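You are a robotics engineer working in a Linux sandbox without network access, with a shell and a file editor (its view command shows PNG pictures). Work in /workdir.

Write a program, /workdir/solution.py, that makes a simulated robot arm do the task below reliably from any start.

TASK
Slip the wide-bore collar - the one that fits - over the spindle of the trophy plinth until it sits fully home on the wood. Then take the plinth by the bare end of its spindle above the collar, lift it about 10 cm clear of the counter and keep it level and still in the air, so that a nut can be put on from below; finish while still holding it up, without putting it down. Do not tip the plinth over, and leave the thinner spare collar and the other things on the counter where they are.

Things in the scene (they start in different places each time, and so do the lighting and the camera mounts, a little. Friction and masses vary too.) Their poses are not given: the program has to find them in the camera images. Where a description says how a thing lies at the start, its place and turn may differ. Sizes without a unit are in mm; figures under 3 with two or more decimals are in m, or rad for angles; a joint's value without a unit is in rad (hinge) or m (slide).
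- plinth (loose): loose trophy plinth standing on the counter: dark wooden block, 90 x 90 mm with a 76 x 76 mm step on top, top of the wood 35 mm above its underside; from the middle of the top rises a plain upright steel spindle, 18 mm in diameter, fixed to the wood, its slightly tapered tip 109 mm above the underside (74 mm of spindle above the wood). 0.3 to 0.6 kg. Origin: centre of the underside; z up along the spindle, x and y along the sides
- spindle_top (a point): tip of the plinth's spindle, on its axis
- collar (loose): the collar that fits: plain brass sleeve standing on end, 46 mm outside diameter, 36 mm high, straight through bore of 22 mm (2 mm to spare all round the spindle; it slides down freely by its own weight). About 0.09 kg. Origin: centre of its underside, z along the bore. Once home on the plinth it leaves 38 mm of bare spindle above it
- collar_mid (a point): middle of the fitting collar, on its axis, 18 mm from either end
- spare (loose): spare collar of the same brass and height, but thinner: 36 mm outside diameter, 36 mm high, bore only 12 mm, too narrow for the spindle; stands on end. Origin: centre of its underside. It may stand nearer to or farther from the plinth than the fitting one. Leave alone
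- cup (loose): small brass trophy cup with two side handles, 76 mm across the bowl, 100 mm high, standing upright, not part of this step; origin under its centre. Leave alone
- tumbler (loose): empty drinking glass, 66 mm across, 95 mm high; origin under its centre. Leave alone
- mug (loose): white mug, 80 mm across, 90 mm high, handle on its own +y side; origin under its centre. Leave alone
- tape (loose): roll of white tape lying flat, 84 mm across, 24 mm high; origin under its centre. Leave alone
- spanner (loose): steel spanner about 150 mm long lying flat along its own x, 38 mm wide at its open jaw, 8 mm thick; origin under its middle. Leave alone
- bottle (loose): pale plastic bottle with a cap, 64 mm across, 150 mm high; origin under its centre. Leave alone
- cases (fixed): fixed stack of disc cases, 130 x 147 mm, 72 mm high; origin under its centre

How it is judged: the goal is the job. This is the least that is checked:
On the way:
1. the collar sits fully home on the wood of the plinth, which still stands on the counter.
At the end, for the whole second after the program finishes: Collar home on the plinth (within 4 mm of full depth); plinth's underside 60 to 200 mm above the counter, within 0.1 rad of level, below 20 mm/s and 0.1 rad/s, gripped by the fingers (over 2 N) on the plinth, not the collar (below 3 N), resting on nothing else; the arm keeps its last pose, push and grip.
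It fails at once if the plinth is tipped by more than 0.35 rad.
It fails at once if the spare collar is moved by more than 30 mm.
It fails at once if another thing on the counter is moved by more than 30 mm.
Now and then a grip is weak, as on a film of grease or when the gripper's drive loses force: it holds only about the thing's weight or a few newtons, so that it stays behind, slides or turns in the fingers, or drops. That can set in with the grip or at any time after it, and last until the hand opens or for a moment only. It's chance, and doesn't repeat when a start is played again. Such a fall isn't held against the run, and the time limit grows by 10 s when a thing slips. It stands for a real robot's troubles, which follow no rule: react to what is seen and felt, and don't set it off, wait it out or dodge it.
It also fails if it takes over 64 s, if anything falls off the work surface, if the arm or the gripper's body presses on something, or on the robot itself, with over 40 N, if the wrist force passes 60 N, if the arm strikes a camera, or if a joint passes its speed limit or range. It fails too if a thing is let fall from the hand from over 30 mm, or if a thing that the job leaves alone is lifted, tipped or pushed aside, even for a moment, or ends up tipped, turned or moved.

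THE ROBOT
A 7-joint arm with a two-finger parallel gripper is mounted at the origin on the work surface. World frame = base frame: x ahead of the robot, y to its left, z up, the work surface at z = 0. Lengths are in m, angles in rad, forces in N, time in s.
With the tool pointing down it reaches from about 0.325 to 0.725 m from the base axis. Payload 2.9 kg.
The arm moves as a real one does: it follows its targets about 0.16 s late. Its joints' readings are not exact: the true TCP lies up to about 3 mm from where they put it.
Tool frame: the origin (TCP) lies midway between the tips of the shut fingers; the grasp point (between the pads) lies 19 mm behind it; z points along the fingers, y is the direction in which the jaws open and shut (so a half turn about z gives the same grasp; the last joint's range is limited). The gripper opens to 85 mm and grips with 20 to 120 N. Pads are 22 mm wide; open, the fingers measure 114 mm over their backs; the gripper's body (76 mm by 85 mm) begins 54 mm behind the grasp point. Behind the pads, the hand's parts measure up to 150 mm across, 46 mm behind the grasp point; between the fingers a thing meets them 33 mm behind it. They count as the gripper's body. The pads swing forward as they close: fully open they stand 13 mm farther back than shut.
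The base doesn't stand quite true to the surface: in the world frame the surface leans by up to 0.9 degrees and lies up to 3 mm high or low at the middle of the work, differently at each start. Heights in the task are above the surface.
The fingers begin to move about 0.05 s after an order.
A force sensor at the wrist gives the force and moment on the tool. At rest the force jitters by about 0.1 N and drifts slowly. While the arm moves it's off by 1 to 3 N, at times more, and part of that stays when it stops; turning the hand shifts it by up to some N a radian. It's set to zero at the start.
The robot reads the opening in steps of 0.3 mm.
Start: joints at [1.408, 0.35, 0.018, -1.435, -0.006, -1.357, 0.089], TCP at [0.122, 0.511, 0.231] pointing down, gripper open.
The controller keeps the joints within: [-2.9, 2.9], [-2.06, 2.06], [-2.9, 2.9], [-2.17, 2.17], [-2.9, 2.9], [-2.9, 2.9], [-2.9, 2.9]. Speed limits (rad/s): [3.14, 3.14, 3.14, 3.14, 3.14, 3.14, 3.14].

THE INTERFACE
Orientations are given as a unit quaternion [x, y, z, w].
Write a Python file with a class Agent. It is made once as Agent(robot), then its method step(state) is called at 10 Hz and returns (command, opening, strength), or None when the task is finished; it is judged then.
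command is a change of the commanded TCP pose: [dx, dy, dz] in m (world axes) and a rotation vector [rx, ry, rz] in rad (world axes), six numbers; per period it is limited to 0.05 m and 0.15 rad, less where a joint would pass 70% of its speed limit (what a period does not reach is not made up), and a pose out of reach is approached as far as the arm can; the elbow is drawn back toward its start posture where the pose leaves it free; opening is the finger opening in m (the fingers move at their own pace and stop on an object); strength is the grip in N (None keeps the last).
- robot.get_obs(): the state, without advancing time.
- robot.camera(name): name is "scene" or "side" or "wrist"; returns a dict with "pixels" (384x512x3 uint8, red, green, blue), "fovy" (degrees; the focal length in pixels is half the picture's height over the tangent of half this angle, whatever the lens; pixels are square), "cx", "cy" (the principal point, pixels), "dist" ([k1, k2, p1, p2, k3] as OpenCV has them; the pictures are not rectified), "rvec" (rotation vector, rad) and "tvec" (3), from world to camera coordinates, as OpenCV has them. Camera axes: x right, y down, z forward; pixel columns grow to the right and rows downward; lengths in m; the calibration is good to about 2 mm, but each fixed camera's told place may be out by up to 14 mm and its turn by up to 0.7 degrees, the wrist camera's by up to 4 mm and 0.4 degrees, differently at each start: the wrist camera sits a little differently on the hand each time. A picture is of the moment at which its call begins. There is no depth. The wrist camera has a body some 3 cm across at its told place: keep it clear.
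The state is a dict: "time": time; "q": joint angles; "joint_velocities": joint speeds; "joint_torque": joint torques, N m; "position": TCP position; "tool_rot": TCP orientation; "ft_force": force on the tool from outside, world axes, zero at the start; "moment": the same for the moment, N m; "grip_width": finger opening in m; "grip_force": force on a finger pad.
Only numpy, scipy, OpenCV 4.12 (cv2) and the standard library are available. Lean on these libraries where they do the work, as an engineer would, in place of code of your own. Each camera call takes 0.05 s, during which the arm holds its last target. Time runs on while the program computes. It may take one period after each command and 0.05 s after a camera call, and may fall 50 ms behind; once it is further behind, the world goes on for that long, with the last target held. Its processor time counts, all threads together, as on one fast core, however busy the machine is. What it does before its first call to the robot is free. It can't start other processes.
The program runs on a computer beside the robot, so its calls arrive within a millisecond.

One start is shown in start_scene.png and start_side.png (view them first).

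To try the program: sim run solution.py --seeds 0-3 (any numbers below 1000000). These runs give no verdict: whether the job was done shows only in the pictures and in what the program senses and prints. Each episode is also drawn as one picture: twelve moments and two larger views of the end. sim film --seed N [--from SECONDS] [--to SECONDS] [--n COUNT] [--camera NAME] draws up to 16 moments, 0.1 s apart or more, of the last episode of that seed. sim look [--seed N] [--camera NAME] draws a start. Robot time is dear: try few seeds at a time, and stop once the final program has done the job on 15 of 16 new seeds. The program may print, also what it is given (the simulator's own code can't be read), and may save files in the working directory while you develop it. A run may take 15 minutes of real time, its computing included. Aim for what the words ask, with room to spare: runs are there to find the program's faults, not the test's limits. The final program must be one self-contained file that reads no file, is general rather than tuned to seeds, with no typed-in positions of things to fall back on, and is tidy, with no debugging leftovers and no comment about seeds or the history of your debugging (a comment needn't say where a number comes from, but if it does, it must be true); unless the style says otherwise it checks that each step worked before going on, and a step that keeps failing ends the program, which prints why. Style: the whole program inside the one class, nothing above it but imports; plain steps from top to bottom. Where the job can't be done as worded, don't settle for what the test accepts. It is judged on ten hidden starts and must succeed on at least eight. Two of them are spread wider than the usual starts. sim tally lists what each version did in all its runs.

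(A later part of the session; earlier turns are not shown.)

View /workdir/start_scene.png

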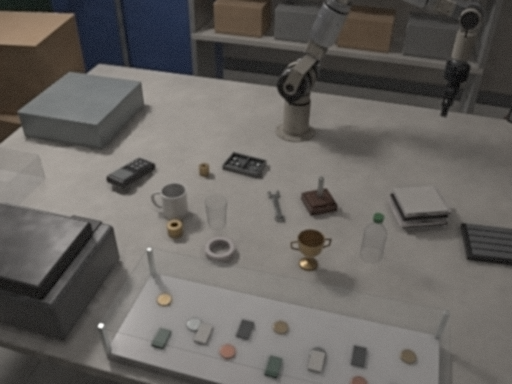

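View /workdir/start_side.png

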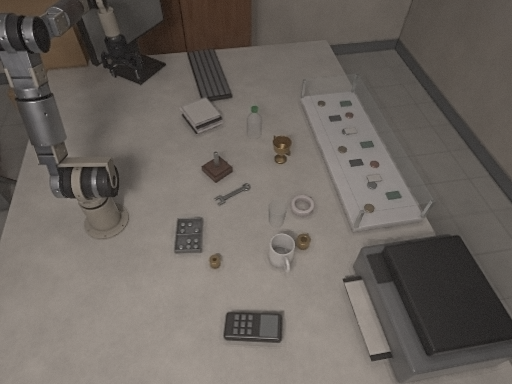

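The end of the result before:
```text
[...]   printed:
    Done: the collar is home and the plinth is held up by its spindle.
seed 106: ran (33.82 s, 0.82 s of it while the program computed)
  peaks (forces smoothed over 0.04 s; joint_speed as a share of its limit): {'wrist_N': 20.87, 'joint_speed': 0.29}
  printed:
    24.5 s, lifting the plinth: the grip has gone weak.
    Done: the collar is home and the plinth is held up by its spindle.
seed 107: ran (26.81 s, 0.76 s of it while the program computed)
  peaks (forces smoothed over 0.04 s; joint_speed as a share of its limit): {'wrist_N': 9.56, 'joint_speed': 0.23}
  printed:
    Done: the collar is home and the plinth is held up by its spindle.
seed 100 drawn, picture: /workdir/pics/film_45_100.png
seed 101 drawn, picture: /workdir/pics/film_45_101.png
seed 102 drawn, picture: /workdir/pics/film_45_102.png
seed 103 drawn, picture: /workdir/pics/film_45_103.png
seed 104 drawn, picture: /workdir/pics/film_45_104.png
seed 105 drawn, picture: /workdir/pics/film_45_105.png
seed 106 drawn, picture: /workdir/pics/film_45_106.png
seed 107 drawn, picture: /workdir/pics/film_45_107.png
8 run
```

```bash
cd /workdir; sim run solution.py --seeds 108-115 | grep -v printed; python3 - <<'E'
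import cv2,glob,numpy as np
for k,r in enumerate((range(100,108),range(108,116))):
    ims=[cv2.putText(cv2.resize(cv2.imread(sorted(glob.glob(f'pics/film_*_{s}.png'))[-1])[675:],None,fx=.85,fy=.85,interpolation=cv2.INTER_AREA),str(s),(5,40),0,.8,(0,0,255),2) for s in r]
    cv2.imwrite(f'end{k}.png',np.vstack([np.hstack(ims[i:i+2]) for i in range(0,8,2)]))
E
```

View /workdir/end0.png

View /workdir/end1.png

```text
seed 108: ran (25.48 s, 0.93 s of it while the program computed)
  peaks (forces smoothed over 0.04 s; joint_speed as a share of its limit): {'wrist_N': 17.15, 'joint_speed': 0.18}
    Done: the collar is home and the plinth is held up by its spindle.
seed 109: ran (26.32 s, 0.78 s of it while the program computed)
  peaks (forces smoothed over 0.04 s; joint_speed as a share of its limit): {'wrist_N': 12.32, 'joint_speed': 0.27}
    Done: the collar is home and the plinth is held up by its spindle.
seed 110: ran (24.38 s, 0.83 s of it while the program computed)
  peaks (forces smoothed over 0.04 s; joint_speed as a share of its limit): {'wrist_N': 7.81, 'joint_speed': 0.18}
    Done: the collar is home and the plinth is held up by its spindle.
seed 111: ran (25.62 s, 0.78 s of it while the program computed)
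  peaks (forces smoothed over 0.04 s; joint_speed as a share of its limit): {'wrist_N': 14.56, 'joint_speed': 0.18}
    Done: the collar is home and the plinth is held up by its spindle.
seed 112: ran (26.06 s, 0.71 s of it while the program computed)
  peaks (forces smoothed over 0.04 s; joint_speed as a share of its limit): {'wrist_N': 9.73, 'joint_speed': 0.25}
    Done: the collar is home and the plinth is held up by its spindle.
seed 113: ran (27.17 s, 0.72 s of it while the program computed)
  peaks (forces smoothed over 0.04 s; joint_speed as a share of its limit): {'wrist_N': 11.84, 'joint_speed': 0.21}
    Done: the collar is home and the plinth is held up by its spindle.
seed 114: ran (27.07 s, 0.72 s of it while the program computed)
  peaks (forces smoothed over 0.04 s; joint_speed as a share of its limit): {'wrist_N': 11.5, 'joint_speed': 0.31}
    Done: the collar is home and the plinth is held up by its spindle.
seed 115: ran (26.2 s, 0.75 s of it while the program computed)
  peaks (forces smoothed over 0.04 s; joint_speed as a share of its limit): {'wrist_N': 11.92, 'joint_speed': 0.24}
    Done: the collar is home and the plinth is held up by its spindle.
seed 108 drawn, picture: /workdir/pics/film_53_108.png
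seed 109 drawn, picture: /workdir/pics/film_53_109.png
seed 110 drawn, picture: /workdir/pics/film_53_110.png
seed 111 drawn, picture: /workdir/pics/film_53_111.png
seed 112 drawn, picture: /workdir/pics/film_53_112.png
seed 113 drawn, picture: /workdir/pics/film_53_113.png
seed 114 drawn, picture: /workdir/pics/film_53_114.png
seed 115 drawn, picture: /workdir/pics/film_53_115.png
8 run
```

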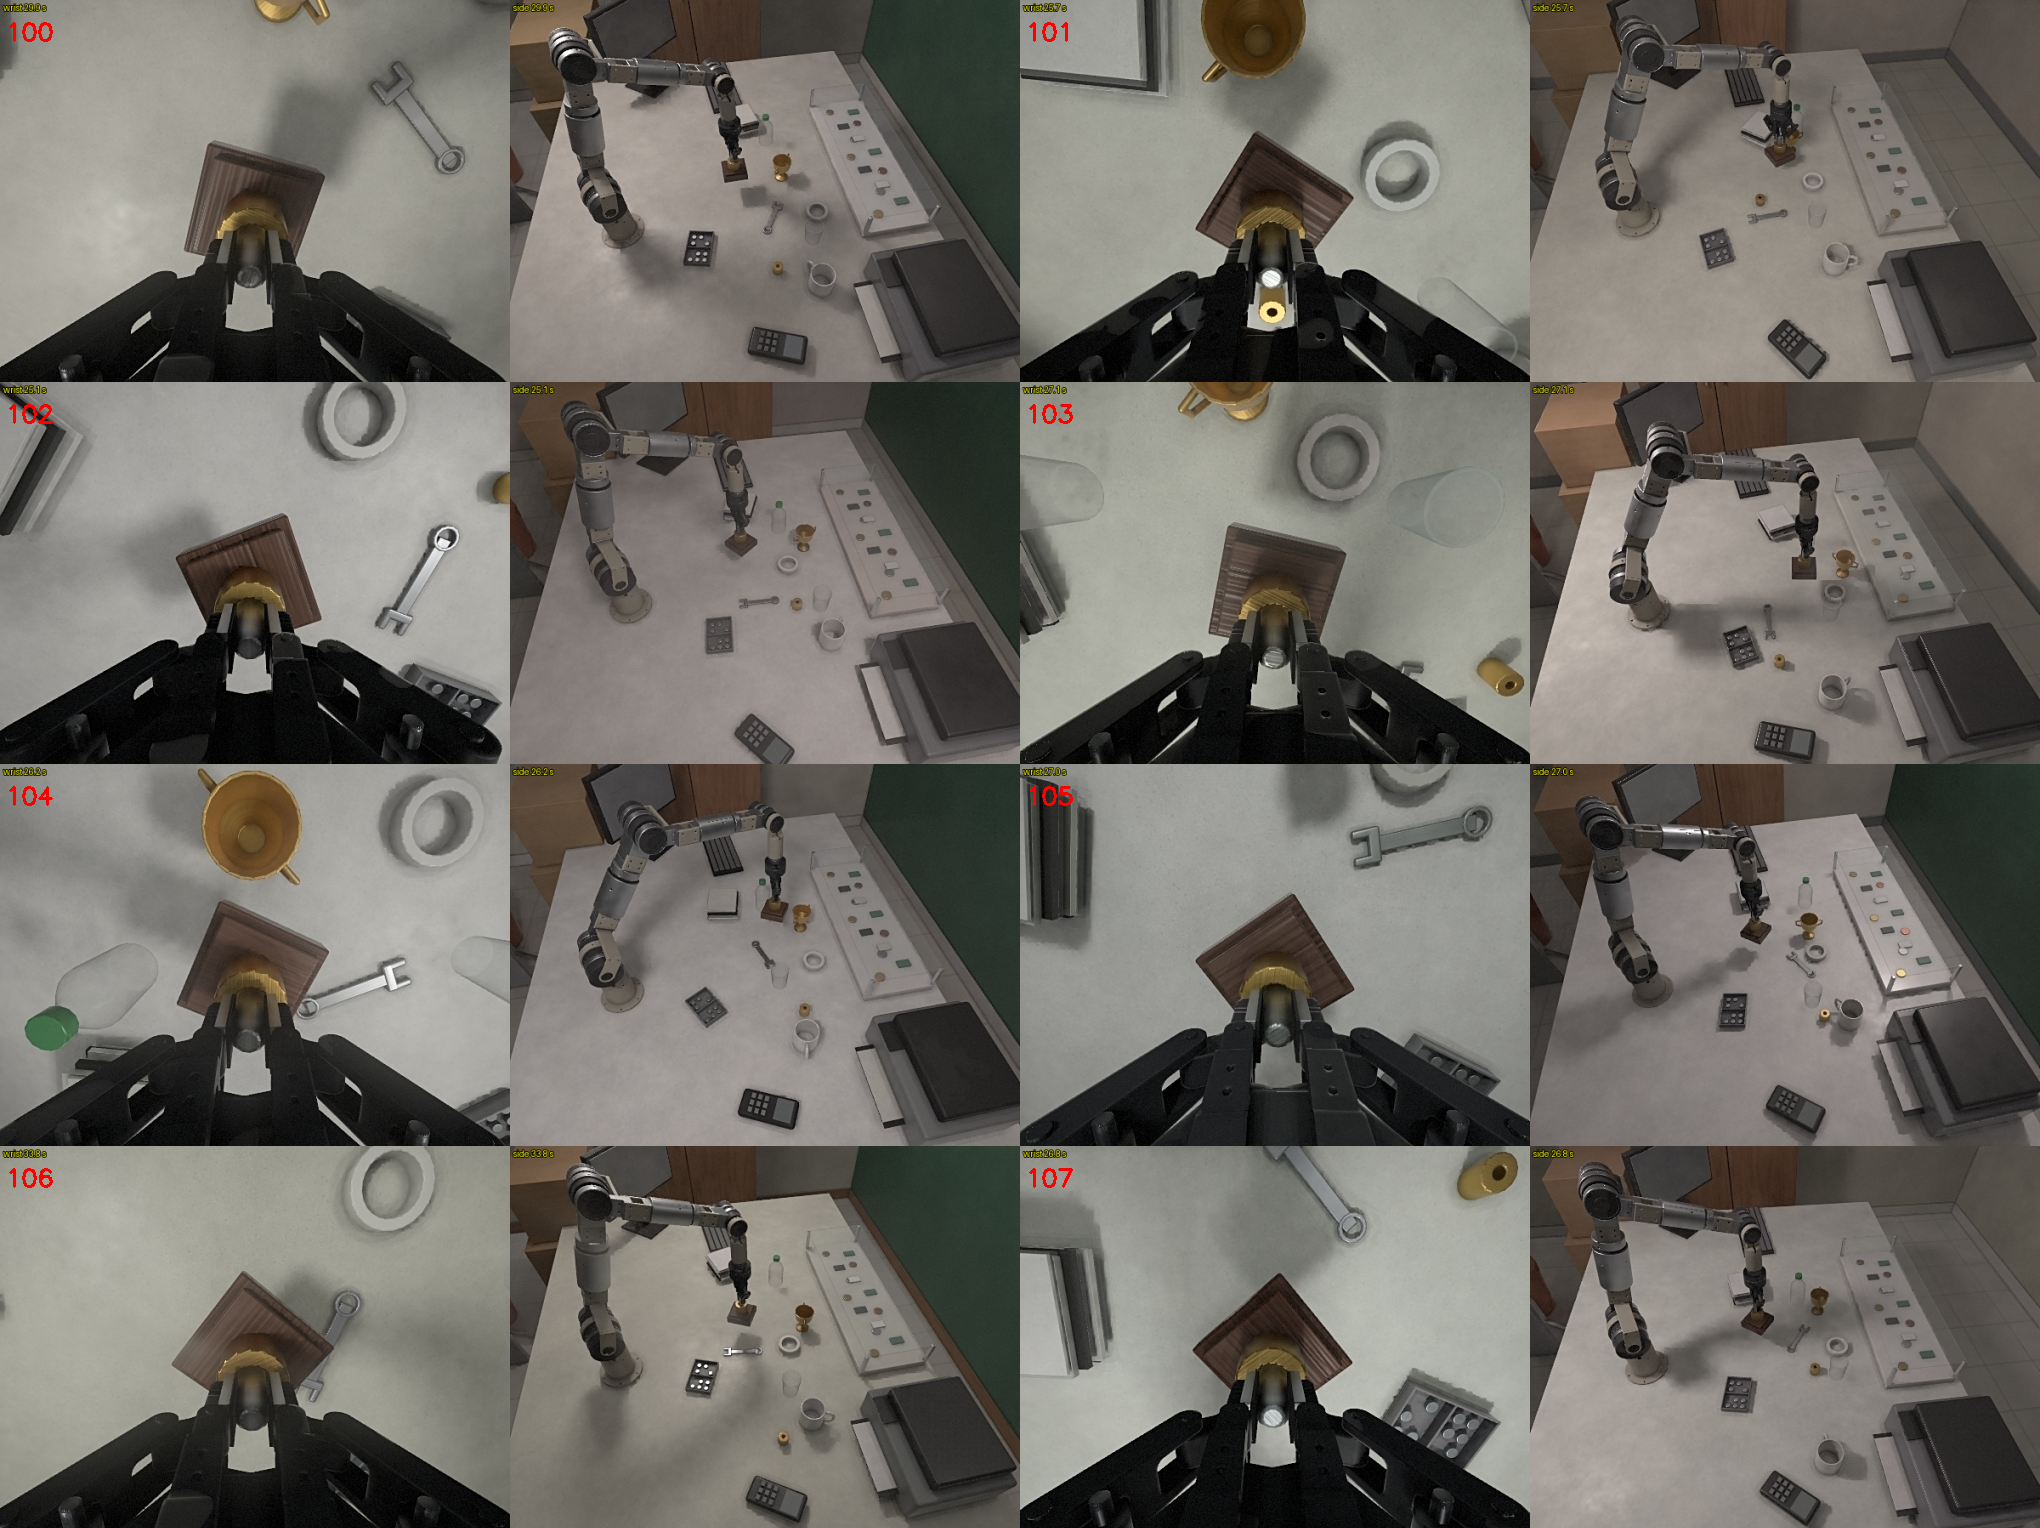

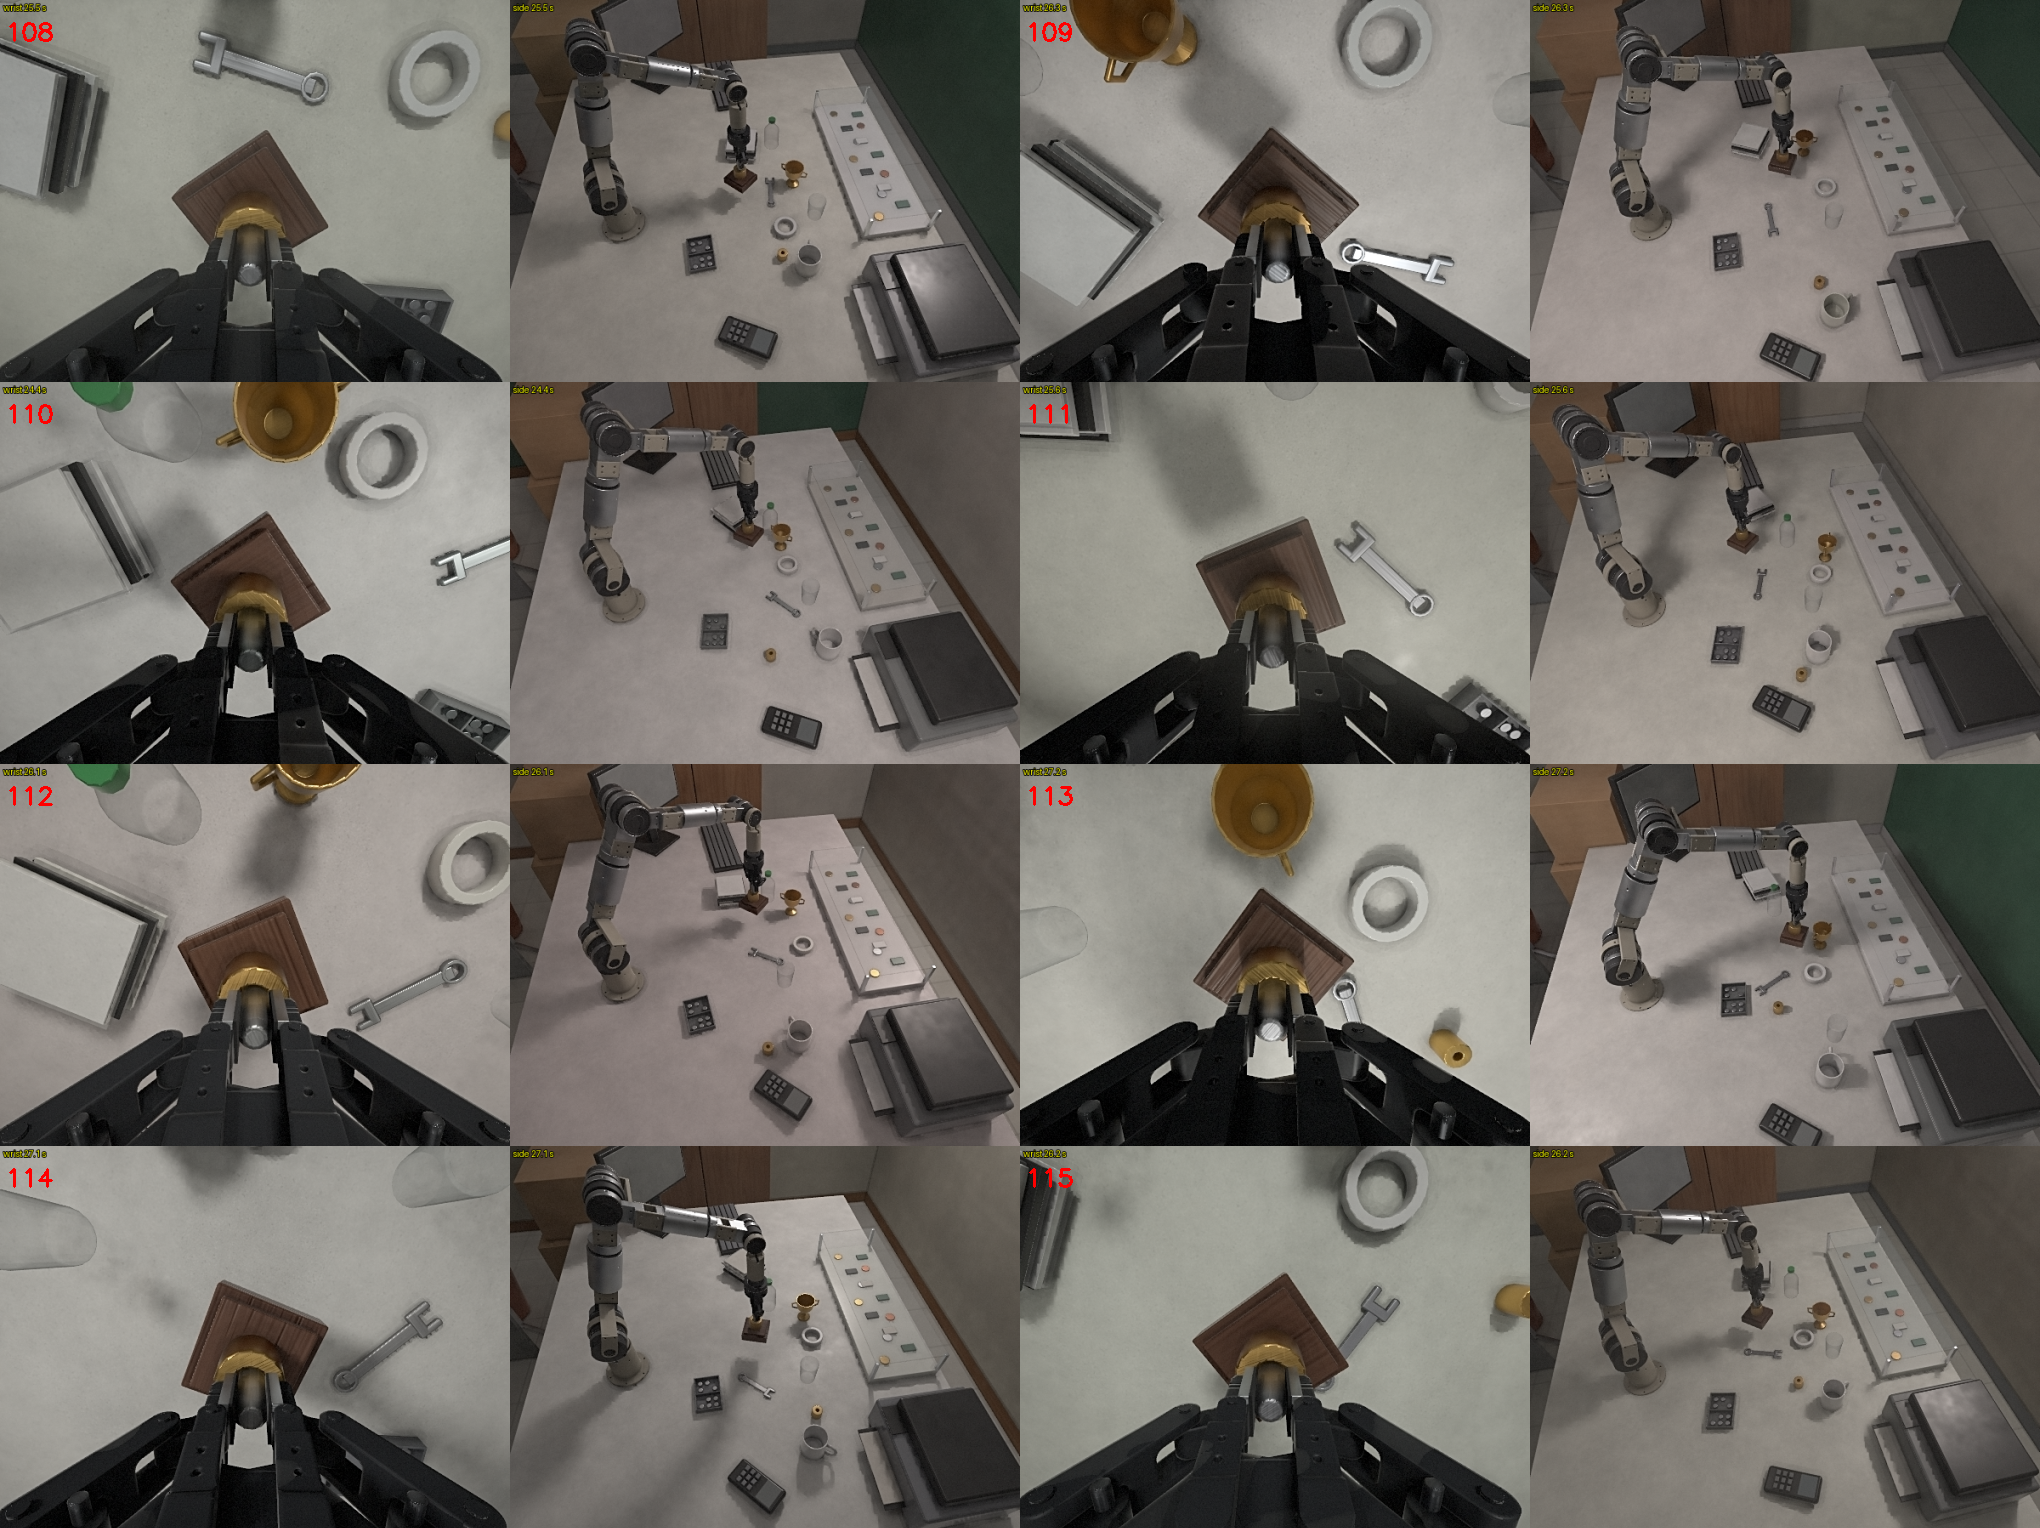

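```bash
cd /workdir; python3 - <<'E'
import cv2,glob,subprocess,numpy as np,pickle
from scipy.spatial.transform import Rotation as R
ims=[]
for s in range(100,116):
    p=subprocess.run(['sim','look','--seed',str(s),'--camera','side'],capture_output=True,text=True).stdout.split()[-1]
    a=cv2.resize(cv2.imread(p,0),(600,450),interpolation=cv2.INTER_CUBIC); b=cv2.imread(sorted(glob.glob(f'pics/film_*_{s}.png'))[-1],0)[675:,600:]
    b=np.uint8(np.clip(b*(np.median(a[150:380,180:400])/np.median(b[150:380,180:400])),0,255))
    ims.append(cv2.resize(np.dstack([b,b,a])[110:380,190:440],None,fx=1.8,fy=1.6))
cv2.imwrite('m.png',np.vstack([np.hstack(ims[i:i+4]) for i in range(0,16,4)]))
for f in glob.glob('data/r_*'):
    tr=[s for s,_,_ in pickle.load(open(f,'rb'))[1][-4:]]
    print(f,[(round(float(np.linalg.norm(b['position']-a['position'])/(b['time']-a['time'])*1e3),1),round(float((R.from_quat(b['tool_rot'])*R.from_quat(a['tool_rot']).inv()).magnitude()/(b['time']-a['time'])),3)) for a,b in zip(tr,tr[1:])])
E
sim tally solution.py | tail -8; grep -n -i -E 'seed|note|debug|open\(' solution.py; head -8 solution.py
```

View /workdir/m.png

```text
data/r_16630338.pkl [(2.4, 0.003), (1.4, 0.002), (1.1, 0.002)]
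data/r_16569034.pkl [(2.9, 0.003), (1.4, 0.002), (0.8, 0.002)]
data/r_16573586.pkl [(3.3, 0.004), (2.0, 0.006), (1.5, 0.003)]
data/r_16493287.pkl [(2.5, 0.004), (3.2, 0.006), (1.2, 0.002)]
data/r_16629501.pkl [(2.9, 0.003), (1.5, 0.002), (1.1, 0.002)]
data/r_16910512.pkl [(2.6, 0.002), (1.3, 0.001), (0.9, 0.002)]
data/r_16580107.pkl [(2.7, 0.002), (1.3, 0.002), (0.7, 0.001)]
data/r_16617591.pkl [(20.3, 0.006), (7.0, 0.003), (2.3, 0.002)]
version 8, devf.py: 1 runs, on seeds 26; peak wrist force 15 N, highest fall 1 mm, largest shift of a thing to be left alone 0 mm
version 9, devf.py: 1 runs, on seeds 21; peak wrist force 8 N, highest fall 15 mm, largest shift of a thing to be left alone 0 mm
version 10, devf.py: 1 runs, on seeds 26; peak wrist force 17 N, highest fall 105 mm, largest shift of a thing to be left alone 0 mm
version 11, devf.py: 1 runs, on seeds 21; peak wrist force 14 N, highest fall 15 mm, largest shift of a thing to be left alone 0 mm
version 12, devf.py: 1 runs, on seeds 28; peak wrist force 7 N, highest fall 37 mm, largest shift of a thing to be left alone 0 mm
version 13, dev.py: 6 runs, on seeds 30-35; peak wrist force 14 N, highest fall 0 mm, largest shift of a thing to be left alone 0 mm
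version 14, devf.py: 1 runs, on seeds 33; peak wrist force 9 N, highest fall 1 mm, largest shift of a thing to be left alone 0 mm
version 15, solution.py as it stands: 16 runs, on seeds 100-115; peak wrist force 21 N, highest fall 0 mm, largest shift of a thing to be left alone 0 mm
import contextlib
from types import SimpleNamespace

import cv2
import numpy as np
from scipy import ndimage, optimize
from scipy.spatial.transform import Rotation
```

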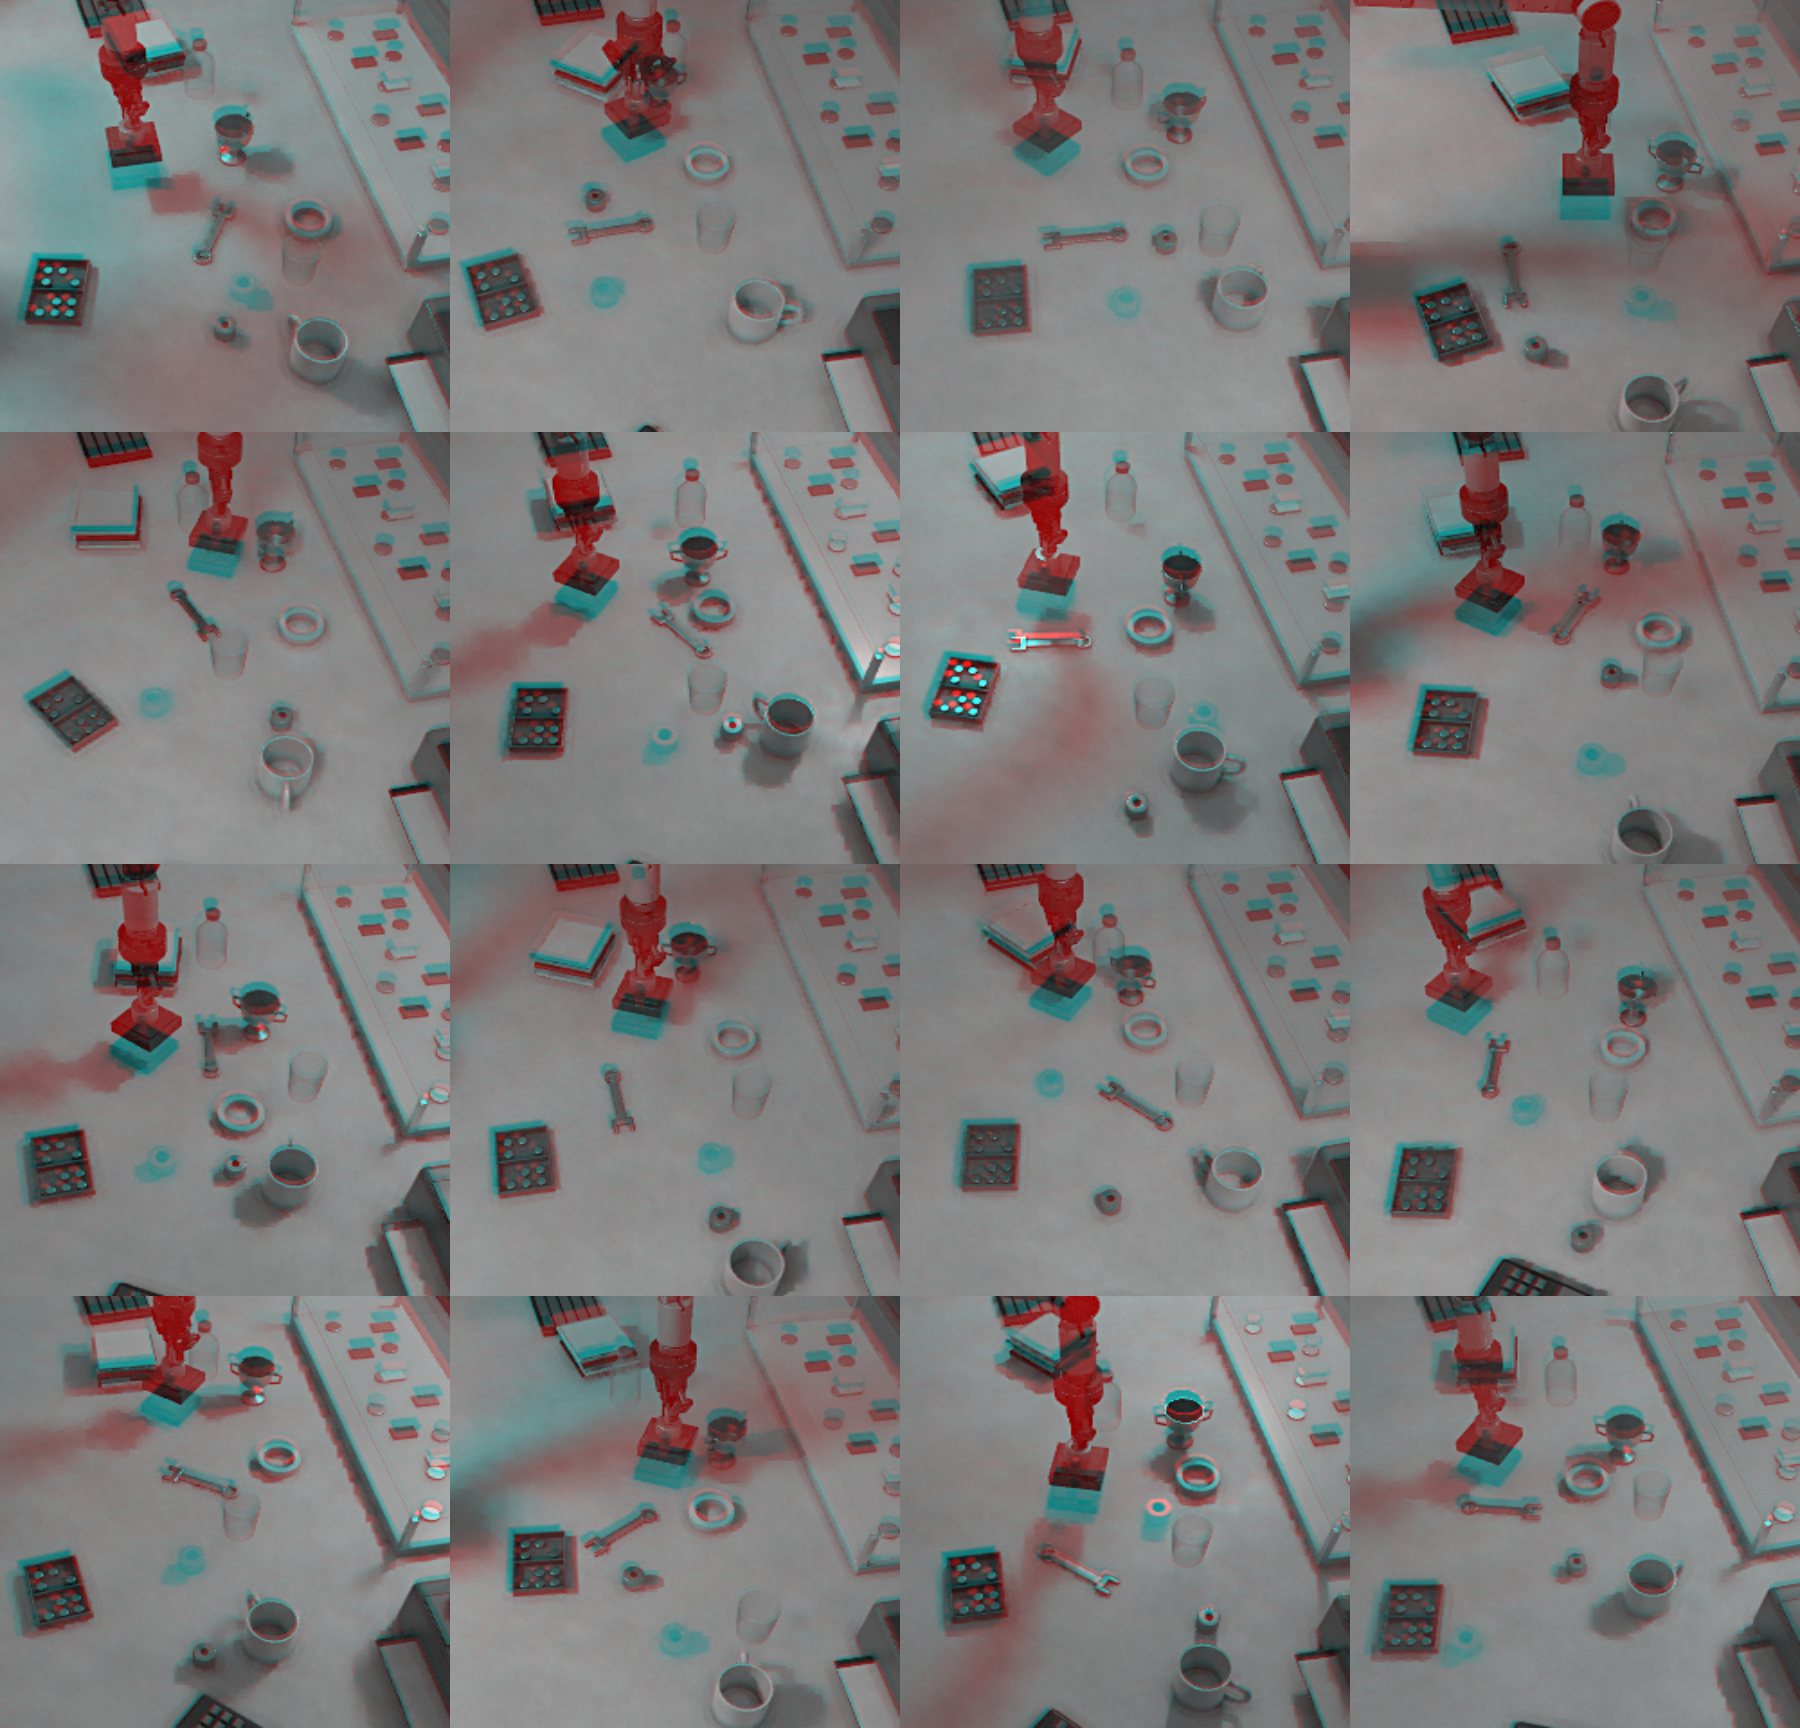

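```bash
cd /workdir; sim tally
```

```text
versions 1-3: 11 runs
version 4, dev.py: 4 runs, on seeds 3-4,8,10; peak wrist force 12 N, highest fall 0 mm, largest shift of a thing to be left alone 0 mm
version 5, dev.py: 6 runs, on seeds 20-25; peak wrist force 19 N, highest fall 0 mm, largest shift of a thing to be left alone 0 mm
version 6, dev.py: 3 runs, on seeds 21,26-27; peak wrist force 16 N, highest fall 0 mm, largest shift of a thing to be left alone 0 mm
version 7, devf.py: 1 runs, on seeds 27; peak wrist force 11 N, highest fall 94 mm, largest shift of a thing to be left alone 0 mm
version 8, devf.py: 1 runs, on seeds 26; peak wrist force 15 N, highest fall 1 mm, largest shift of a thing to be left alone 0 mm
version 9, devf.py: 1 runs, on seeds 21; peak wrist force 8 N, highest fall 15 mm, largest shift of a thing to be left alone 0 mm
version 10, devf.py: 1 runs, on seeds 26; peak wrist force 17 N, highest fall 105 mm, largest shift of a thing to be left alone 0 mm
version 11, devf.py: 1 runs, on seeds 21; peak wrist force 14 N, highest fall 15 mm, largest shift of a thing to be left alone 0 mm
version 12, devf.py: 1 runs, on seeds 28; peak wrist force 7 N, highest fall 37 mm, largest shift of a thing to be left alone 0 mm
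version 13, dev.py: 6 runs, on seeds 30-35; peak wrist force 14 N, highest fall 0 mm, largest shift of a thing to be left alone 0 mm
version 14, devf.py: 1 runs, on seeds 33; peak wrist force 9 N, highest fall 1 mm, largest shift of a thing to be left alone 0 mm
version 15, solution.py as it stands: 16 runs, on seeds 100-115; peak wrist force 21 N, highest fall 0 mm, largest shift of a thing to be left alone 0 mm
```

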